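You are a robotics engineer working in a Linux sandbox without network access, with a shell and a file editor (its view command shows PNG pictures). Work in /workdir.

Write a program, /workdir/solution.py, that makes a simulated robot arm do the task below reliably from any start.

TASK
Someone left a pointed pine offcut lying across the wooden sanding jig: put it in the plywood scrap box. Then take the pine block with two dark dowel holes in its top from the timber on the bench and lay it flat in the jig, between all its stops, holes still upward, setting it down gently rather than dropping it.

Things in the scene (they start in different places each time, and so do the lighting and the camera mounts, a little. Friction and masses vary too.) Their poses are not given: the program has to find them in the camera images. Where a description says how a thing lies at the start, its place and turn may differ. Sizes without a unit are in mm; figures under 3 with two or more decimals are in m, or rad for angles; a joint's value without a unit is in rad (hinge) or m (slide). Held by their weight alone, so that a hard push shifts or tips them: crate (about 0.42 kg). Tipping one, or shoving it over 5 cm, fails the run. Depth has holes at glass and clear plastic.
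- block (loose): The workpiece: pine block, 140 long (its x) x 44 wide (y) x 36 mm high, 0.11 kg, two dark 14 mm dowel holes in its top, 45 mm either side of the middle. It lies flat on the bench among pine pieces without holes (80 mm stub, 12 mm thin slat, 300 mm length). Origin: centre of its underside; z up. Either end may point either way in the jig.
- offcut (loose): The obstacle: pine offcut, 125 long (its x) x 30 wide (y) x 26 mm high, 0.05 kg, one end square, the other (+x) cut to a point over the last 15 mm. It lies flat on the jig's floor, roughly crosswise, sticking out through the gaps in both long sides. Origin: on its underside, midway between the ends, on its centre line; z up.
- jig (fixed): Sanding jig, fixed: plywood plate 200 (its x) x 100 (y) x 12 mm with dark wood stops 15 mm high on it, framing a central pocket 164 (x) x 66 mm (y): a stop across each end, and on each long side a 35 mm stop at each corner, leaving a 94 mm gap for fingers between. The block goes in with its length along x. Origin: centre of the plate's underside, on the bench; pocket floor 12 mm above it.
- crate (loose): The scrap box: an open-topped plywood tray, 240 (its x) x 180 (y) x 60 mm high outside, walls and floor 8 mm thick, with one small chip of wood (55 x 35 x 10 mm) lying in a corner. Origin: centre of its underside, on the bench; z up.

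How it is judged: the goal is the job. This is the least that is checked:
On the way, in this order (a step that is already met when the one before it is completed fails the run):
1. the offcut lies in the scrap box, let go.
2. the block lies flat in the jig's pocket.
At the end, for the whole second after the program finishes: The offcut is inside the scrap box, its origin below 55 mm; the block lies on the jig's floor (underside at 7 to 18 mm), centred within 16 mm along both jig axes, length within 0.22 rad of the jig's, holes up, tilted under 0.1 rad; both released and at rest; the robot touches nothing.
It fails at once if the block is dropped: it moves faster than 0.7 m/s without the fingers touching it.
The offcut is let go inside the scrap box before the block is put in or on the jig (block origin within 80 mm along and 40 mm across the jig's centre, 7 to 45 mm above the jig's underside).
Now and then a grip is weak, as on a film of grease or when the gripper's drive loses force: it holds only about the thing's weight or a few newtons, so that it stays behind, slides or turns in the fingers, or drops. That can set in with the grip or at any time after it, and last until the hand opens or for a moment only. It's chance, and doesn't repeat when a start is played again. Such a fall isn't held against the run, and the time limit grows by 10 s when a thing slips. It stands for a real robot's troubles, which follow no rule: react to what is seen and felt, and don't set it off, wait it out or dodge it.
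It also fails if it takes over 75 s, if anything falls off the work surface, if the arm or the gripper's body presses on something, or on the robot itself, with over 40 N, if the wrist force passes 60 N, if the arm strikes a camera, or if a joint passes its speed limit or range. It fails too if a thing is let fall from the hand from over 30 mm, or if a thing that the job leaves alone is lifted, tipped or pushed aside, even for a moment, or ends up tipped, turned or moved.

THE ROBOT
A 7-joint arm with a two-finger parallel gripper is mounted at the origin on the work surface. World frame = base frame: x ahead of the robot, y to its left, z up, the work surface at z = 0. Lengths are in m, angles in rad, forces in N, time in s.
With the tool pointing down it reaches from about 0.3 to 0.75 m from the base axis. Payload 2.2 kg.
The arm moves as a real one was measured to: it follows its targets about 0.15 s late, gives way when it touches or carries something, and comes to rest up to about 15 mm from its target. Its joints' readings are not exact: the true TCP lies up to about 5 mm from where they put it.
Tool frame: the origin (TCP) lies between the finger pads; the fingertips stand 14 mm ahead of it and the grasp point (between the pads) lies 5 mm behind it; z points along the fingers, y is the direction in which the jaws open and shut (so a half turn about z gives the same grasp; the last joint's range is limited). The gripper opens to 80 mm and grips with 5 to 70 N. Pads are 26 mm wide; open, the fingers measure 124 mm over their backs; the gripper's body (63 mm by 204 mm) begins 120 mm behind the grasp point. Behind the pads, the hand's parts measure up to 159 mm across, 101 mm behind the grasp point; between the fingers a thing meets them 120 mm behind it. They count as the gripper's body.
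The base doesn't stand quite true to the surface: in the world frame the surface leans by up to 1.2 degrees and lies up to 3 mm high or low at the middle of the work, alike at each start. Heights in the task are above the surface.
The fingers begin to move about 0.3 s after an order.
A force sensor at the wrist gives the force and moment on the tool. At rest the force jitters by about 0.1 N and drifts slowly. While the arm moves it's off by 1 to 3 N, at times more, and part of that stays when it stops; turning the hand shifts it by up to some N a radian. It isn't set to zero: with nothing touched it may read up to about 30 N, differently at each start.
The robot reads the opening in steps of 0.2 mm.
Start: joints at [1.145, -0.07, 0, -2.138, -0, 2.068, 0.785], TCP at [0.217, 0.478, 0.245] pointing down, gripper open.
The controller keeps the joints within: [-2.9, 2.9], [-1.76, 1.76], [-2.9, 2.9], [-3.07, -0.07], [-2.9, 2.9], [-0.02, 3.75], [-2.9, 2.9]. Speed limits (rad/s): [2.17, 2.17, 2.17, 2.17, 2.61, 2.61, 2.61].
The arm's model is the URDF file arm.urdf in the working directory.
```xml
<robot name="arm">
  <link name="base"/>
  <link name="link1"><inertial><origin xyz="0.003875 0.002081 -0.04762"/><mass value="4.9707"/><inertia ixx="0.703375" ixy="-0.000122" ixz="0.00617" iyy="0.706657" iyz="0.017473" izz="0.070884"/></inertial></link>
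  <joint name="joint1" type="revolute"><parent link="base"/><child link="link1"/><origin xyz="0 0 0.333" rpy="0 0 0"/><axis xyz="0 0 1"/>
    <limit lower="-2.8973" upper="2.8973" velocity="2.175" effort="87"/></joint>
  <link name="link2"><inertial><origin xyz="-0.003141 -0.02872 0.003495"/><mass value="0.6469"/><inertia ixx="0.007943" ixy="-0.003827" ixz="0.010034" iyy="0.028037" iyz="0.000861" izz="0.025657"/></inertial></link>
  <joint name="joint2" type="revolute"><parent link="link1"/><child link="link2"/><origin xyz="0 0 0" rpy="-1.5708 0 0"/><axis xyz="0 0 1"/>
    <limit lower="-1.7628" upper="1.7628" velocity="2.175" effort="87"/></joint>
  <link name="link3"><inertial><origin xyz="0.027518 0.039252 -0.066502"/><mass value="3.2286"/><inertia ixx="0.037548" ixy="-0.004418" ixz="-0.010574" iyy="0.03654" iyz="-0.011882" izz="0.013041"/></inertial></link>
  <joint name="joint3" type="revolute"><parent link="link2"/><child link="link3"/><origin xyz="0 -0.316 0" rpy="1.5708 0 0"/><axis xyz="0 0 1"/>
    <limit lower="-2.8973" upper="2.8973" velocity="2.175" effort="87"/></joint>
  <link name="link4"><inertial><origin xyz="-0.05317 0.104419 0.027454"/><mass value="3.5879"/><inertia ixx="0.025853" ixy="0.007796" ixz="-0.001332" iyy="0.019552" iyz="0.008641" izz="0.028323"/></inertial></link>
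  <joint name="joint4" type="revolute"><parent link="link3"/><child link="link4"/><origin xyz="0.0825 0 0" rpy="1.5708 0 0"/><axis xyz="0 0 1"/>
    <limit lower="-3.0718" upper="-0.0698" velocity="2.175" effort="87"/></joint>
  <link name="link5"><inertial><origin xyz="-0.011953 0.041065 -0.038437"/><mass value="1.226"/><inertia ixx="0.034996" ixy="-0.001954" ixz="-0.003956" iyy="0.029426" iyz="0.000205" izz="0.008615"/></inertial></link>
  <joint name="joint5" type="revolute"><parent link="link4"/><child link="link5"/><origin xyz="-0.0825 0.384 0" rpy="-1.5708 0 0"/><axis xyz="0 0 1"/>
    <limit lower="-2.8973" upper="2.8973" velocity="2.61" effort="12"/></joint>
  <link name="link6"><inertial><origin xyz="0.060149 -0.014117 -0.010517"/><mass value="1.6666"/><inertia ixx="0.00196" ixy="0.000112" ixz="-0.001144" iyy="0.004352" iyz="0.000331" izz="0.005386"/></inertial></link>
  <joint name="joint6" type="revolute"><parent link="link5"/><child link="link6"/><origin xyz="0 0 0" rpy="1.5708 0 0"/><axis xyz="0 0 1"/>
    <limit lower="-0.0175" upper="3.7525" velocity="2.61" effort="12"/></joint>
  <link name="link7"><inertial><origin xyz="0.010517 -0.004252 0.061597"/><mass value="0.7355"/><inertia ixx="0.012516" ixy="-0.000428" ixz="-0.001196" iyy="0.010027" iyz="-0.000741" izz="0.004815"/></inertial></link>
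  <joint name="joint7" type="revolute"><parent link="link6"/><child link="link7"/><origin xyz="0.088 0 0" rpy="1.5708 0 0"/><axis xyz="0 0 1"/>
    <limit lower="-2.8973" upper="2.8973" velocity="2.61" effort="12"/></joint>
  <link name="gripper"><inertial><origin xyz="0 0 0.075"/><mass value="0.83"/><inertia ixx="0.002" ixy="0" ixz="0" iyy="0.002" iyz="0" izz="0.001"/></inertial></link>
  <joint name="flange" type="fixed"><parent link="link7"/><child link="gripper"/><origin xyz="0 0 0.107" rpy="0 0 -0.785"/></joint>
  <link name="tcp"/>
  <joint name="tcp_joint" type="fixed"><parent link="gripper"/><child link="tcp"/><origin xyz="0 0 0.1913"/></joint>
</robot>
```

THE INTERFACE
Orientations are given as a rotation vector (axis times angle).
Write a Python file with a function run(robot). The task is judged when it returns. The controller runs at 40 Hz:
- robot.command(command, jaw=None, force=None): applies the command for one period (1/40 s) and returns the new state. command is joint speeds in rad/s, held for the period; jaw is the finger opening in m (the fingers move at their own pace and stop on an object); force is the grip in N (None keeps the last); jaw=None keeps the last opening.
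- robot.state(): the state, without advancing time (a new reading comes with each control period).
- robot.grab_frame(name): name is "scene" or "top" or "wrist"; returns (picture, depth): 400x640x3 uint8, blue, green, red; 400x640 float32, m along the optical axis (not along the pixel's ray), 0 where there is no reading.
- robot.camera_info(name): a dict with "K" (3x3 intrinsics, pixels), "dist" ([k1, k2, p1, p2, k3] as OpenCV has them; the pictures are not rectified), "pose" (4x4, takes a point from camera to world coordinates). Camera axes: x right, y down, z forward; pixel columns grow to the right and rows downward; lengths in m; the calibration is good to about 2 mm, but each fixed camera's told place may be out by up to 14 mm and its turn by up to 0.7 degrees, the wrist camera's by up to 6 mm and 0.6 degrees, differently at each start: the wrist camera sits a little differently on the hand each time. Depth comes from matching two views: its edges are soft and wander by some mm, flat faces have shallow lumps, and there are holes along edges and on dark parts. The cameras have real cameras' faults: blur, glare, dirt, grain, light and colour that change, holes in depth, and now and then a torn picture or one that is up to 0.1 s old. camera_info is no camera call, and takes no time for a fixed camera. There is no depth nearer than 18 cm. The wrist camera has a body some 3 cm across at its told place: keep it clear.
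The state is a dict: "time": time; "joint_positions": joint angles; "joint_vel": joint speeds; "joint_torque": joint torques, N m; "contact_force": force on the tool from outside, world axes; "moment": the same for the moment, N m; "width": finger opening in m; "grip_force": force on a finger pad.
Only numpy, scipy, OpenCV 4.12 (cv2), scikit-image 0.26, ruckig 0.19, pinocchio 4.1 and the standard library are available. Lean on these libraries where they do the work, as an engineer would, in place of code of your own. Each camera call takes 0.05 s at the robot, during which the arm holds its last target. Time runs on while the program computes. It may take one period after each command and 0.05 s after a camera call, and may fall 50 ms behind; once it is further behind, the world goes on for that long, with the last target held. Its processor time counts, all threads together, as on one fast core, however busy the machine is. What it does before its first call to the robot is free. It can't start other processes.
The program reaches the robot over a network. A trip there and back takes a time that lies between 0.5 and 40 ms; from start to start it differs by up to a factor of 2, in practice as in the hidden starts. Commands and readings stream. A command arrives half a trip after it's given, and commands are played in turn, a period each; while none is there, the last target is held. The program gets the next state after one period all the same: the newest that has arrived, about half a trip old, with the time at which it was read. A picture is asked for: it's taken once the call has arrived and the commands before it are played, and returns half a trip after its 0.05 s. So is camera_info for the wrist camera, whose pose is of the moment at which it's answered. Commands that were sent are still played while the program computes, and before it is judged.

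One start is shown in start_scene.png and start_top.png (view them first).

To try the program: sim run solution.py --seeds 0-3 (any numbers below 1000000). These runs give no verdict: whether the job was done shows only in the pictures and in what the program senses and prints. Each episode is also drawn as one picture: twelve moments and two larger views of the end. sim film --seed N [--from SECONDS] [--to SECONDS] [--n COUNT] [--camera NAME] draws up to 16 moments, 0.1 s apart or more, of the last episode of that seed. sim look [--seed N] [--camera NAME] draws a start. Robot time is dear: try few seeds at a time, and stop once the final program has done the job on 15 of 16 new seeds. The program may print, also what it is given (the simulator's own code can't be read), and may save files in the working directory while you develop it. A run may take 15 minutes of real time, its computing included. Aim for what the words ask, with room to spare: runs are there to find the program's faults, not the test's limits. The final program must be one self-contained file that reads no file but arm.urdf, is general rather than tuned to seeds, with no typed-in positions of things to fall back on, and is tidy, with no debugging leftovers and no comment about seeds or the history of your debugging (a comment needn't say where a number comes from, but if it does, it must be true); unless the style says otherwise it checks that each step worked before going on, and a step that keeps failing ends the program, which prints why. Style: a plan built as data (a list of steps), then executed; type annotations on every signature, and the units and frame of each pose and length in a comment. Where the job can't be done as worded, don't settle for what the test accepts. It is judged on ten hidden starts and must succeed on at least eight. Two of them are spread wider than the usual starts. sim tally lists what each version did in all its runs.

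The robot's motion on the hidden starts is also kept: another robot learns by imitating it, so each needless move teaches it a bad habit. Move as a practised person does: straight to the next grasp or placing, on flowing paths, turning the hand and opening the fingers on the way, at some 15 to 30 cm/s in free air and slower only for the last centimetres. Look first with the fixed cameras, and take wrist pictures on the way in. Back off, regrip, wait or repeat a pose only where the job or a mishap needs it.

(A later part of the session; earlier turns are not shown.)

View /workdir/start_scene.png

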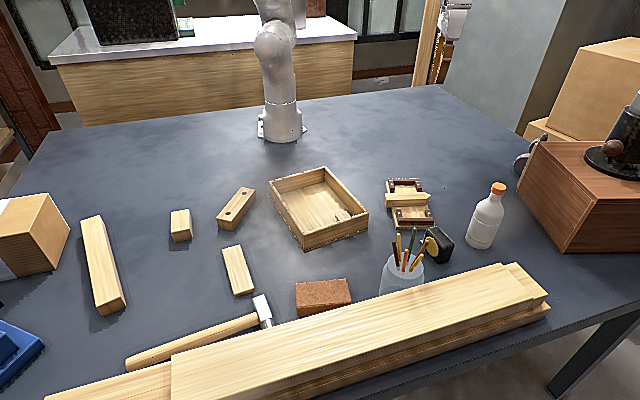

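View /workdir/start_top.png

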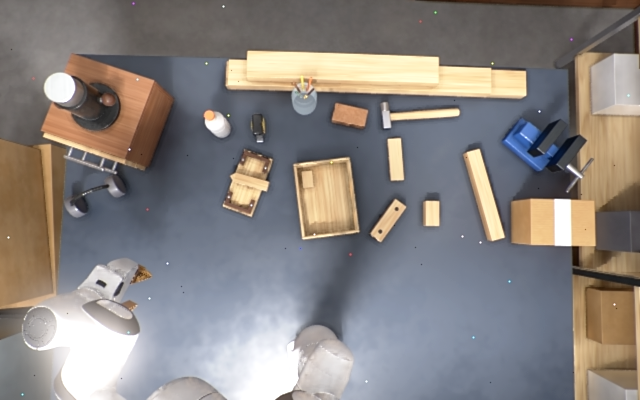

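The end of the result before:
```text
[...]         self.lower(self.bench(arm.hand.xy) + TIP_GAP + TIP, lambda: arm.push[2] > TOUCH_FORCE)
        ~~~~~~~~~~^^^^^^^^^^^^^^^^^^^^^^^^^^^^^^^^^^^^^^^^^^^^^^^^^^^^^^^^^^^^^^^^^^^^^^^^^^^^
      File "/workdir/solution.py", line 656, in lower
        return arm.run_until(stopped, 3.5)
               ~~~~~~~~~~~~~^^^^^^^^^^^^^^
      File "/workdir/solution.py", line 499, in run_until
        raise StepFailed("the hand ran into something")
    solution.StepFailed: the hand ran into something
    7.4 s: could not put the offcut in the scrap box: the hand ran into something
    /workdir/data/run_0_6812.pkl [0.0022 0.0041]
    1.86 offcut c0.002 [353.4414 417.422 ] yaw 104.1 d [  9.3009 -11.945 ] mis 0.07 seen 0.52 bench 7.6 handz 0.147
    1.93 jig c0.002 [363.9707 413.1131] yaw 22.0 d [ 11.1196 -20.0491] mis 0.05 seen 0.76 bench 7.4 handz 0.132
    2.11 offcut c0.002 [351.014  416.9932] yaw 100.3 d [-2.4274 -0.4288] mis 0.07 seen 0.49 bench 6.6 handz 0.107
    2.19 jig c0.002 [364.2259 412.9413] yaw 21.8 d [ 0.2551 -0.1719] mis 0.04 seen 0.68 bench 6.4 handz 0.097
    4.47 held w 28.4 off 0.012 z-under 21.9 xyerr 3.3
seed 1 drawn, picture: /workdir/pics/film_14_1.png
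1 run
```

```bash
cd /workdir; wc -l solution.py; cat > dev/l.py <<'E'
import sys,glob,pickle,numpy as np
d=pickle.load(open(glob.glob(f'data/run_{sys.argv[1]}_*')[0],'rb'));L=d['log'];a,b,n=map(float,sys.argv[2:5])
for i in range(1,len(L),int(n)):
    r=L[i];p=L[max(i-2,0)]
    if a<=r[0]<=b: print(f'{r[0]:.2f} ref {r[1]*1e3:.0f} {r[2]*1e3:.0f} {r[4]*1e3:.0f} {r[3]:.2f} | err',*[f'{x*1e3:.1f}' for x in (r[5]-r[1],r[6]-r[2],r[8]-r[4],r[7]-r[3])],f'| z {r[8]*1e3:.1f} v {np.linalg.norm((r-p)[[5,6,8]])/(r[0]-p[0]):.2f} | F',*[f'{x:.1f}' for x in r[9:12]],f'| w {r[12]*1e3:.1f} g {r[13]:.0f} p{r[14]:.0f} | trim',*[f'{x*1e3:.0f}' for x in r[15:]])
E
python3 dev/l.py 0 0 8 3
```

View /workdir/pics/film_14_1.png

```text
859 solution.py
0.46 ref 217 477 244 1.15 | err -0.1 0.0 0.1 -0.4 | z 244.4 v 0.00 | F -0.1 -0.1 -0.1 | w 80.4 g 0 p0 | trim 0 -0 -0 0 -0 0
0.53 ref 218 477 243 1.15 | err -1.0 0.4 1.6 -5.9 | z 244.4 v 0.00 | F -0.1 0.1 -0.1 | w 80.4 g 0 p0 | trim 0 -0 -0 1 -0 0
0.61 ref 221 476 238 1.17 | err -4.2 1.5 6.3 -23.9 | z 244.3 v 0.00 | F 0.1 0.2 0.1 | w 80.4 g 0 p0 | trim 0 -0 -0 1 -0 1
0.68 ref 227 474 229 1.20 | err -10.5 2.9 13.9 -58.0 | z 243.2 v 0.02 | F -0.2 0.8 0.3 | w 80.4 g 0 p0 | trim 1 -0 -1 1 -1 4
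0.76 ref 236 470 218 1.26 | err -18.4 3.2 21.0 -98.0 | z 239.5 v 0.08 | F -1.1 0.9 0.2 | w 78.4 g 0 p0 | trim 2 -0 -2 3 -1 8
0.83 ref 248 466 207 1.32 | err -25.1 3.8 24.5 -139.1 | z 231.7 v 0.15 | F -1.8 0.5 1.3 | w 72.0 g 0 p0 | trim 3 0 -3 6 -3 11
0.91 ref 263 460 196 1.41 | err -29.4 4.6 24.0 -178.0 | z 220.0 v 0.23 | F -1.2 1.4 0.0 | w 64.7 g 0 p0 | trim 4 1 -4 9 -4 14
0.98 ref 278 454 185 1.50 | err -30.8 5.2 21.4 -207.8 | z 206.3 v 0.28 | F 0.0 0.2 -0.0 | w 57.3 g 0 p0 | trim 5 2 -4 12 -6 16
1.06 ref 294 448 176 1.58 | err -29.5 5.3 17.0 -224.6 | z 192.6 v 0.30 | F -1.0 -0.0 0.3 | w 51.7 g 0 p0 | trim 5 3 -3 15 -7 18
1.13 ref 309 443 170 1.67 | err -26.7 5.2 10.5 -227.7 | z 180.3 v 0.30 | F -0.3 0.8 -1.1 | w 50.3 g 0 p0 | trim 5 4 -3 18 -9 19
1.21 ref 322 438 168 1.74 | err -22.5 4.4 2.6 -214.4 | z 170.4 v 0.27 | F 1.3 1.0 -1.9 | w 50.0 g 0 p0 | trim 4 5 -1 19 -9 21
1.28 ref 332 434 168 1.80 | err -17.5 2.8 -3.6 -186.3 | z 164.0 v 0.22 | F 1.5 0.9 -1.0 | w 50.0 g 0 p0 | trim 4 6 1 19 -10 22
1.36 ref 339 431 168 1.84 | err -12.0 1.5 -5.0 -149.4 | z 162.5 v 0.17 | F 1.8 0.6 -0.7 | w 50.0 g 0 p0 | trim 3 7 3 19 -9 23
1.43 ref 343 430 167 1.86 | err -6.0 1.6 -1.9 -107.8 | z 165.3 v 0.14 | F 2.9 1.5 -1.4 | w 50.0 g 0 p0 | trim 2 8 5 18 -8 24
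1.51 ref 344 429 165 1.87 | err -0.5 2.9 4.7 -66.4 | z 169.5 v 0.10 | F 1.5 0.8 0.6 | w 50.0 g 0 p0 | trim -0 9 5 15 -5 25
1.58 ref 344 429 159 1.87 | err 2.3 4.4 13.7 -33.2 | z 172.4 v 0.05 | F 1.5 1.6 0.5 | w 50.0 g 0 p0 | trim -2 9 4 11 -1 24
1.66 ref 344 429 149 1.87 | err 1.5 5.2 22.7 -12.9 | z 171.6 v 0.03 | F 0.9 1.7 0.8 | w 50.0 g 0 p0 | trim -4 8 2 6 3 21
1.73 ref 344 429 138 1.87 | err -1.2 5.1 28.6 -2.6 | z 166.4 v 0.09 | F 0.8 1.9 1.3 | w 50.0 g 0 p0 | trim -4 7 1 2 6 18
1.81 ref 344 429 127 1.87 | err -4.8 3.2 29.5 1.6 | z 156.1 v 0.16 | F 0.0 2.1 1.6 | w 50.0 g 0 p0 | trim -4 7 -1 2 7 15
1.93 ref 344 429 115 1.87 | err -7.3 0.7 17.1 2.5 | z 132.4 v 0.20 | F 1.7 1.7 -0.4 | w 50.0 g 0 p0 | trim -3 6 -2 4 5 13
2.01 ref 345 429 104 1.87 | err -7.7 1.3 15.3 4.0 | z 119.3 v 0.17 | F 0.8 1.1 -1.4 | w 50.0 g 0 p0 | trim -1 6 -1 8 2 11
2.08 ref 346 426 93 1.86 | err -8.3 5.1 17.0 10.2 | z 109.9 v 0.12 | F 1.2 2.3 -0.4 | w 50.0 g 0 p0 | trim -0 6 -1 13 -1 10
2.22 ref 349 420 83 1.85 | err -7.3 8.5 11.2 15.0 | z 94.5 v 0.12 | F 1.3 1.5 -1.1 | w 50.0 g 0 p0 | trim 1 5 -0 16 -3 8
2.29 ref 351 414 77 1.83 | err -7.1 11.4 10.2 28.8 | z 87.4 v 0.11 | F 1.2 2.1 0.1 | w 50.0 g 0 p0 | trim 2 4 0 19 -5 7
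2.37 ref 352 409 75 1.80 | err -4.6 12.3 6.8 46.1 | z 81.6 v 0.11 | F 1.0 2.2 0.0 | w 50.0 g 0 p0 | trim 3 4 1 21 -7 5
2.44 ref 353 406 75 1.77 | err -1.0 8.6 2.3 59.2 | z 76.8 v 0.12 | F 0.5 1.1 -0.5 | w 50.0 g 0 p0 | trim 3 3 2 23 -8 3
2.52 ref 353 406 75 1.76 | err 2.4 3.4 -1.0 61.8 | z 73.5 v 0.10 | F 0.8 0.6 0.4 | w 50.0 g 0 p0 | trim 2 3 3 24 -8 -0
2.59 ref 353 405 75 1.75 | err 4.8 0.5 -2.6 49.0 | z 72.0 v 0.05 | F 1.4 0.9 -0.6 | w 50.0 g 0 p0 | trim 1 4 4 25 -9 -4
2.67 ref 353 405 75 1.75 | err 5.5 0.5 -2.6 33.7 | z 72.0 v 0.01 | F 0.7 1.1 0.0 | w 50.0 g 0 p0 | trim -1 5 5 26 -9 -7
2.74 ref 353 405 75 1.75 | err 5.2 1.5 -1.4 22.9 | z 73.1 v 0.02 | F 0.6 0.9 0.1 | w 50.0 g 0 p0 | trim -2 5 6 26 -8 -10
2.82 ref 353 405 75 1.75 | err 4.5 2.7 0.1 15.8 | z 74.6 v 0.03 | F 0.6 1.2 0.3 | w 50.0 g 0 p0 | trim -3 4 6 25 -8 -12
2.89 ref 353 405 75 1.75 | err 3.4 3.4 1.4 11.0 | z 76.0 v 0.02 | F 0.5 1.3 0.3 | w 50.0 g 0 p0 | trim -4 4 6 24 -7 -13
2.97 ref 353 405 75 1.75 | err 2.2 3.3 2.2 7.6 | z 76.7 v 0.02 | F 0.4 1.2 0.2 | w 50.0 g 0 p0 | trim -5 3 6 23 -6 -14
3.04 ref 353 405 74 1.75 | err 1.1 2.6 2.6 5.1 | z 76.8 v 0.02 | F 0.3 -0.2 -0.2 | w 50.0 g 0 p0 | trim -5 3 5 22 -5 -15
3.12 ref 353 405 72 1.75 | err 0.2 1.7 4.3 3.3 | z 76.5 v 0.02 | F 0.7 -0.2 -0.0 | w 50.0 g 0 p0 | trim -5 2 5 21 -4 -15
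3.19 ref 353 405 69 1.75 | err -0.6 0.7 6.4 2.0 | z 75.6 v 0.02 | F 0.8 -0.2 -0.4 | w 50.0 g 0 p0 | trim -5 2 4 21 -4 -16
3.27 ref 353 405 66 1.75 | err -1.8 -0.6 8.1 1.3 | z 74.3 v 0.03 | F 0.6 0.0 -0.4 | w 50.0 g 0 p0 | trim -5 2 3 21 -4 -16
3.34 ref 353 405 63 1.75 | err -2.9 -1.9 9.4 0.9 | z 72.6 v 0.03 | F 0.0 -0.1 -0.4 | w 50.0 g 0 p0 | trim -4 2 2 21 -4 -16
3.42 ref 353 405 60 1.75 | err -3.9 -3.0 10.5 0.7 | z 70.7 v 0.03 | F 0.6 -0.0 0.4 | w 50.0 g 0 p0 | trim -3 3 1 22 -4 -16
3.49 ref 353 405 57 1.75 | err -4.4 -3.6 11.1 0.7 | z 68.3 v 0.03 | F 0.4 -0.4 -0.3 | w 50.0 g 0 p0 | trim -2 4 0 22 -5 -16
3.57 ref 353 405 54 1.75 | err -4.3 -3.5 10.9 0.6 | z 65.1 v 0.04 | F 0.1 -0.3 -0.5 | w 50.0 g 0 p0 | trim -2 5 -1 22 -5 -16
3.64 ref 353 405 51 1.75 | err -3.9 -3.0 9.9 0.4 | z 61.1 v 0.06 | F 0.8 -0.3 -0.7 | w 50.0 g 0 p0 | trim -1 5 -2 22 -5 -17
3.72 ref 353 405 48 1.75 | err -3.7 -2.7 8.2 0.3 | z 56.4 v 0.06 | F 0.5 -0.0 -0.3 | w 50.0 g 0 p0 | trim 0 6 -2 21 -4 -17
3.79 ref 353 405 45 1.75 | err -3.4 -2.4 6.6 0.2 | z 51.8 v 0.06 | F 0.7 0.1 -0.4 | w 50.0 g 0 p0 | trim 1 7 -2 21 -4 -17
3.87 ref 353 405 42 1.75 | err -3.1 -2.0 5.4 0.1 | z 47.7 v 0.05 | F 0.1 -0.2 -0.7 | w 50.0 g 0 p0 | trim 2 7 -2 20 -4 -17
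3.94 ref 353 405 41 1.75 | err -2.5 -1.3 3.6 0.1 | z 44.4 v 0.04 | F 0.2 -0.3 -0.9 | w 50.0 g 0 p0 | trim 2 7 -2 20 -3 -17
4.02 ref 353 405 41 1.75 | err -1.8 -0.5 1.3 0.1 | z 41.9 v 0.04 | F 0.1 -0.0 -0.6 | w 50.0 g 0 p0 | trim 3 8 -1 19 -3 -17
4.09 ref 353 405 41 1.75 | err -1.0 0.4 -0.2 0.1 | z 40.4 v 0.02 | F 0.4 0.1 -0.9 | w 50.0 g 0 p0 | trim 3 8 -1 19 -3 -17
4.17 ref 353 405 41 1.75 | err -0.2 1.4 -0.4 0.1 | z 40.2 v 0.02 | F 0.3 -0.0 -0.5 | w 50.0 g 0 p0 | trim 3 7 -1 18 -2 -17
4.24 ref 353 405 41 1.75 | err 0.6 2.3 0.2 0.1 | z 40.8 v 0.02 | F 0.4 -0.2 -0.3 | w 47.7 g 0 p0 | trim 3 7 -0 17 -2 -17
4.32 ref 353 405 41 1.75 | err 1.2 2.9 0.7 0.1 | z 41.3 v 0.01 | F 0.6 -0.1 -0.2 | w 41.5 g 0 p0 | trim 3 6 -0 16 -1 -17
4.39 ref 353 405 41 1.75 | err 1.3 3.1 0.9 0.1 | z 41.5 v 0.00 | F 0.1 0.0 -0.2 | w 34.3 g 0 p0 | trim 3 6 -0 15 0 -17
4.47 ref 353 405 41 1.75 | err 1.4 3.0 0.9 -0.1 | z 41.5 v 0.00 | F 0.0 -0.1 -0.3 | w 28.4 g 29 p1 | trim 2 5 -0 14 1 -17
4.54 ref 353 405 41 1.75 | err 1.5 3.0 0.5 -0.2 | z 41.5 v 0.00 | F -0.0 -0.1 -0.4 | w 28.4 g 29 p1 | trim 2 5 -0 14 1 -17
4.62 ref 353 405 43 1.75 | err 1.5 2.9 -1.8 -0.3 | z 41.5 v 0.00 | F 0.1 -0.1 -0.4 | w 28.4 g 29 p1 | trim 2 5 -0 14 1 -17
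4.69 ref 353 405 50 1.75 | err 1.6 2.9 -8.1 -0.3 | z 41.5 v 0.00 | F -0.0 -0.3 -0.6 | w 28.4 g 29 p1 | trim 2 5 -0 14 1 -17
4.77 ref 353 405 60 1.75 | err 2.1 3.4 -17.6 -0.4 | z 42.0 v 0.02 | F -0.0 -0.5 -1.1 | w 28.4 g 29 p1 | trim 2 5 -0 14 1 -17
4.84 ref 353 405 71 1.75 | err 4.2 5.7 -27.0 -0.6 | z 44.5 v 0.06 | F 0.5 -0.3 -1.6 | w 28.4 g 29 p1 | trim 2 5 -0 14 1 -17
4.92 ref 353 405 83 1.75 | err 7.0 8.7 -32.2 -0.8 | z 51.0 v 0.11 | F 0.2 0.1 -2.3 | w 28.4 g 29 p1 | trim 2 5 -0 14 1 -17
4.99 ref 353 405 93 1.75 | err 8.9 10.9 -31.1 -1.0 | z 61.8 v 0.16 | F 0.3 -0.3 -0.9 | w 28.4 g 29 p1 | trim 2 5 -0 14 1 -17
5.07 ref 353 405 99 1.75 | err 9.6 12.2 -23.4 -2.0 | z 75.1 v 0.18 | F 0.2 -0.1 -0.4 | w 28.4 g 29 p0 | trim 0 2 1 9 5 -17
5.14 ref 355 403 100 1.76 | err 7.4 13.9 -12.7 -8.6 | z 87.8 v 0.16 | F 1.1 0.1 0.9 | w 28.4 g 29 p0 | trim -2 -0 1 3 10 -16
5.22 ref 360 397 101 1.78 | err 0.7 16.9 -3.7 -26.7 | z 97.0 v 0.12 | F 0.2 0.8 0.7 | w 28.4 g 29 p0 | trim -3 -3 0 -1 14 -15
5.29 ref 369 388 101 1.81 | err -8.8 21.6 0.6 -59.4 | z 101.3 v 0.08 | F -0.8 0.4 0.7 | w 28.4 g 29 p0 | trim -4 -5 -1 -5 17 -11
5.37 ref 381 375 101 1.85 | err -18.4 26.2 0.2 -92.9 | z 100.9 v 0.13 | F -1.4 1.0 0.2 | w 28.4 g 29 p0 | trim -4 -6 -2 -7 18 -6
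5.44 ref 395 361 101 1.89 | err -24.4 28.1 -2.7 -118.0 | z 98.0 v 0.22 | F -0.8 1.1 -0.9 | w 28.4 g 29 p0 | trim -3 -7 -2 -7 19 -1
5.52 ref 409 346 101 1.94 | err -25.7 26.3 -5.0 -132.9 | z 95.7 v 0.29 | F -0.5 1.0 -0.2 | w 28.4 g 29 p0 | trim -3 -8 -1 -6 18 4
5.59 ref 422 331 101 1.99 | err -23.7 22.8 -5.6 -140.0 | z 95.1 v 0.33 | F 0.8 1.0 -1.3 | w 28.4 g 29 p0 | trim -3 -7 -0 -4 17 8
5.67 ref 436 316 101 2.03 | err -22.0 19.3 -5.6 -142.2 | z 95.1 v 0.32 | F 1.4 -0.9 -1.0 | w 28.4 g 29 p0 | trim -3 -7 1 -3 16 12
5.74 ref 450 301 101 2.08 | err -21.9 17.4 -5.1 -141.0 | z 95.6 v 0.28 | F 0.5 0.5 -1.1 | w 28.4 g 29 p0 | trim -4 -6 2 -1 16 15
5.82 ref 464 287 101 2.13 | err -22.9 17.4 -3.7 -137.8 | z 97.0 v 0.26 | F -0.0 0.3 -1.5 | w 28.4 g 29 p0 | trim -4 -5 3 0 15 18
5.89 ref 478 272 101 2.17 | err -24.1 18.6 -1.4 -133.9 | z 99.2 v 0.25 | F 0.2 0.7 -1.4 | w 28.4 g 29 p0 | trim -4 -4 3 1 16 20
5.97 ref 491 257 100 2.22 | err -25.6 19.6 1.5 -130.3 | z 101.9 v 0.25 | F -0.8 0.5 -1.1 | w 28.4 g 29 p0 | trim -5 -4 3 0 17 22
6.04 ref 505 242 100 2.27 | err -27.5 20.0 4.4 -127.2 | z 104.6 v 0.25 | F 0.4 0.1 0.3 | w 28.4 g 29 p0 | trim -5 -3 3 -0 19 24
6.12 ref 519 227 100 2.31 | err -29.0 20.1 6.2 -124.6 | z 106.3 v 0.26 | F 0.4 1.4 0.0 | w 28.4 g 29 p0 | trim -5 -2 1 -1 22 26
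6.19 ref 533 213 100 2.36 | err -30.1 20.2 6.7 -122.4 | z 106.6 v 0.26 | F 0.2 2.1 -0.0 | w 28.4 g 29 p0 | trim -5 -1 -0 -1 25 28
6.27 ref 547 198 100 2.41 | err -30.9 20.5 5.7 -120.3 | z 105.5 v 0.26 | F 0.2 1.0 0.6 | w 28.4 g 29 p0 | trim -5 -1 -1 -2 28 29
6.34 ref 560 184 100 2.45 | err -30.5 20.2 3.9 -115.6 | z 103.5 v 0.26 | F -0.6 0.9 -1.3 | w 28.4 g 29 p0 | trim -4 0 -2 -1 30 30
6.42 ref 570 173 99 2.49 | err -27.5 17.5 1.8 -103.5 | z 101.3 v 0.26 | F 0.6 1.6 -0.1 | w 28.4 g 29 p0 | trim -4 1 -3 -1 31 31
6.49 ref 577 165 99 2.51 | err -21.5 11.8 0.0 -82.2 | z 99.3 v 0.25 | F 1.1 0.2 -1.2 | w 28.4 g 29 p0 | trim -4 2 -3 -0 33 32
6.57 ref 581 161 99 2.52 | err -13.7 4.4 -1.2 -55.2 | z 97.7 v 0.20 | F 0.7 0.6 -0.5 | w 28.4 g 29 p0 | trim -5 3 -3 1 33 32
6.64 ref 582 160 96 2.53 | err -6.7 -1.8 -0.1 -28.4 | z 96.4 v 0.13 | F 1.2 -0.4 -0.5 | w 28.4 g 29 p0 | trim -5 5 -2 2 33 31
6.72 ref 582 160 92 2.53 | err -2.6 -3.7 3.2 -8.1 | z 95.2 v 0.05 | F 0.8 -0.8 -0.2 | w 28.4 g 29 p0 | trim -6 8 -2 4 33 29
6.79 ref 582 160 87 2.53 | err -2.2 -1.1 6.3 4.2 | z 93.2 v 0.05 | F -0.3 1.3 -0.8 | w 28.4 g 29 p0 | trim -7 9 -1 6 31 25
6.87 ref 582 160 81 2.53 | err -4.6 3.1 8.9 11.5 | z 89.9 v 0.08 | F -0.1 2.5 -0.4 | w 28.4 g 29 p0 | trim -7 10 -1 7 29 20
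6.94 ref 582 160 72 2.53 | err -7.2 6.1 13.3 16.8 | z 85.8 v 0.08 | F -1.1 2.8 -0.1 | w 28.4 g 29 p0 | trim -6 9 -2 8 25 15
7.02 ref 582 160 62 2.53 | err -9.6 6.5 18.8 18.1 | z 80.4 v 0.08 | F -1.1 1.9 -0.2 | w 28.4 g 29 p0 | trim -4 8 -2 10 19 10
7.09 ref 582 160 50 2.53 | err -11.0 6.0 22.5 17.1 | z 73.0 v 0.11 | F -1.2 2.0 0.2 | w 28.4 g 29 p0 | trim -2 7 -2 12 11 5
7.17 ref 582 160 41 2.53 | err -10.7 5.6 22.2 15.4 | z 62.9 v 0.14 | F -1.4 2.8 -0.4 | w 28.4 g 29 p0 | trim 0 6 -3 14 3 1
7.24 ref 582 160 34 2.53 | err -9.4 4.7 16.4 12.7 | z 50.6 v 0.17 | F -1.3 1.4 -1.4 | w 28.4 g 29 p0 | trim 2 5 -3 16 -4 -2
7.32 ref 582 160 32 2.53 | err -7.2 3.4 6.5 9.4 | z 38.6 v 0.16 | F -1.5 1.0 -1.4 | w 28.4 g 29 p0 | trim 4 4 -2 17 -10 -5
7.39 ref 582 160 33 2.53 | err -4.9 2.4 -0.7 6.0 | z 32.3 v 0.06 | F 9.5 -0.8 -30.4 | w 28.2 g 30 p0 | trim 5 3 -1 18 -15 -7
```

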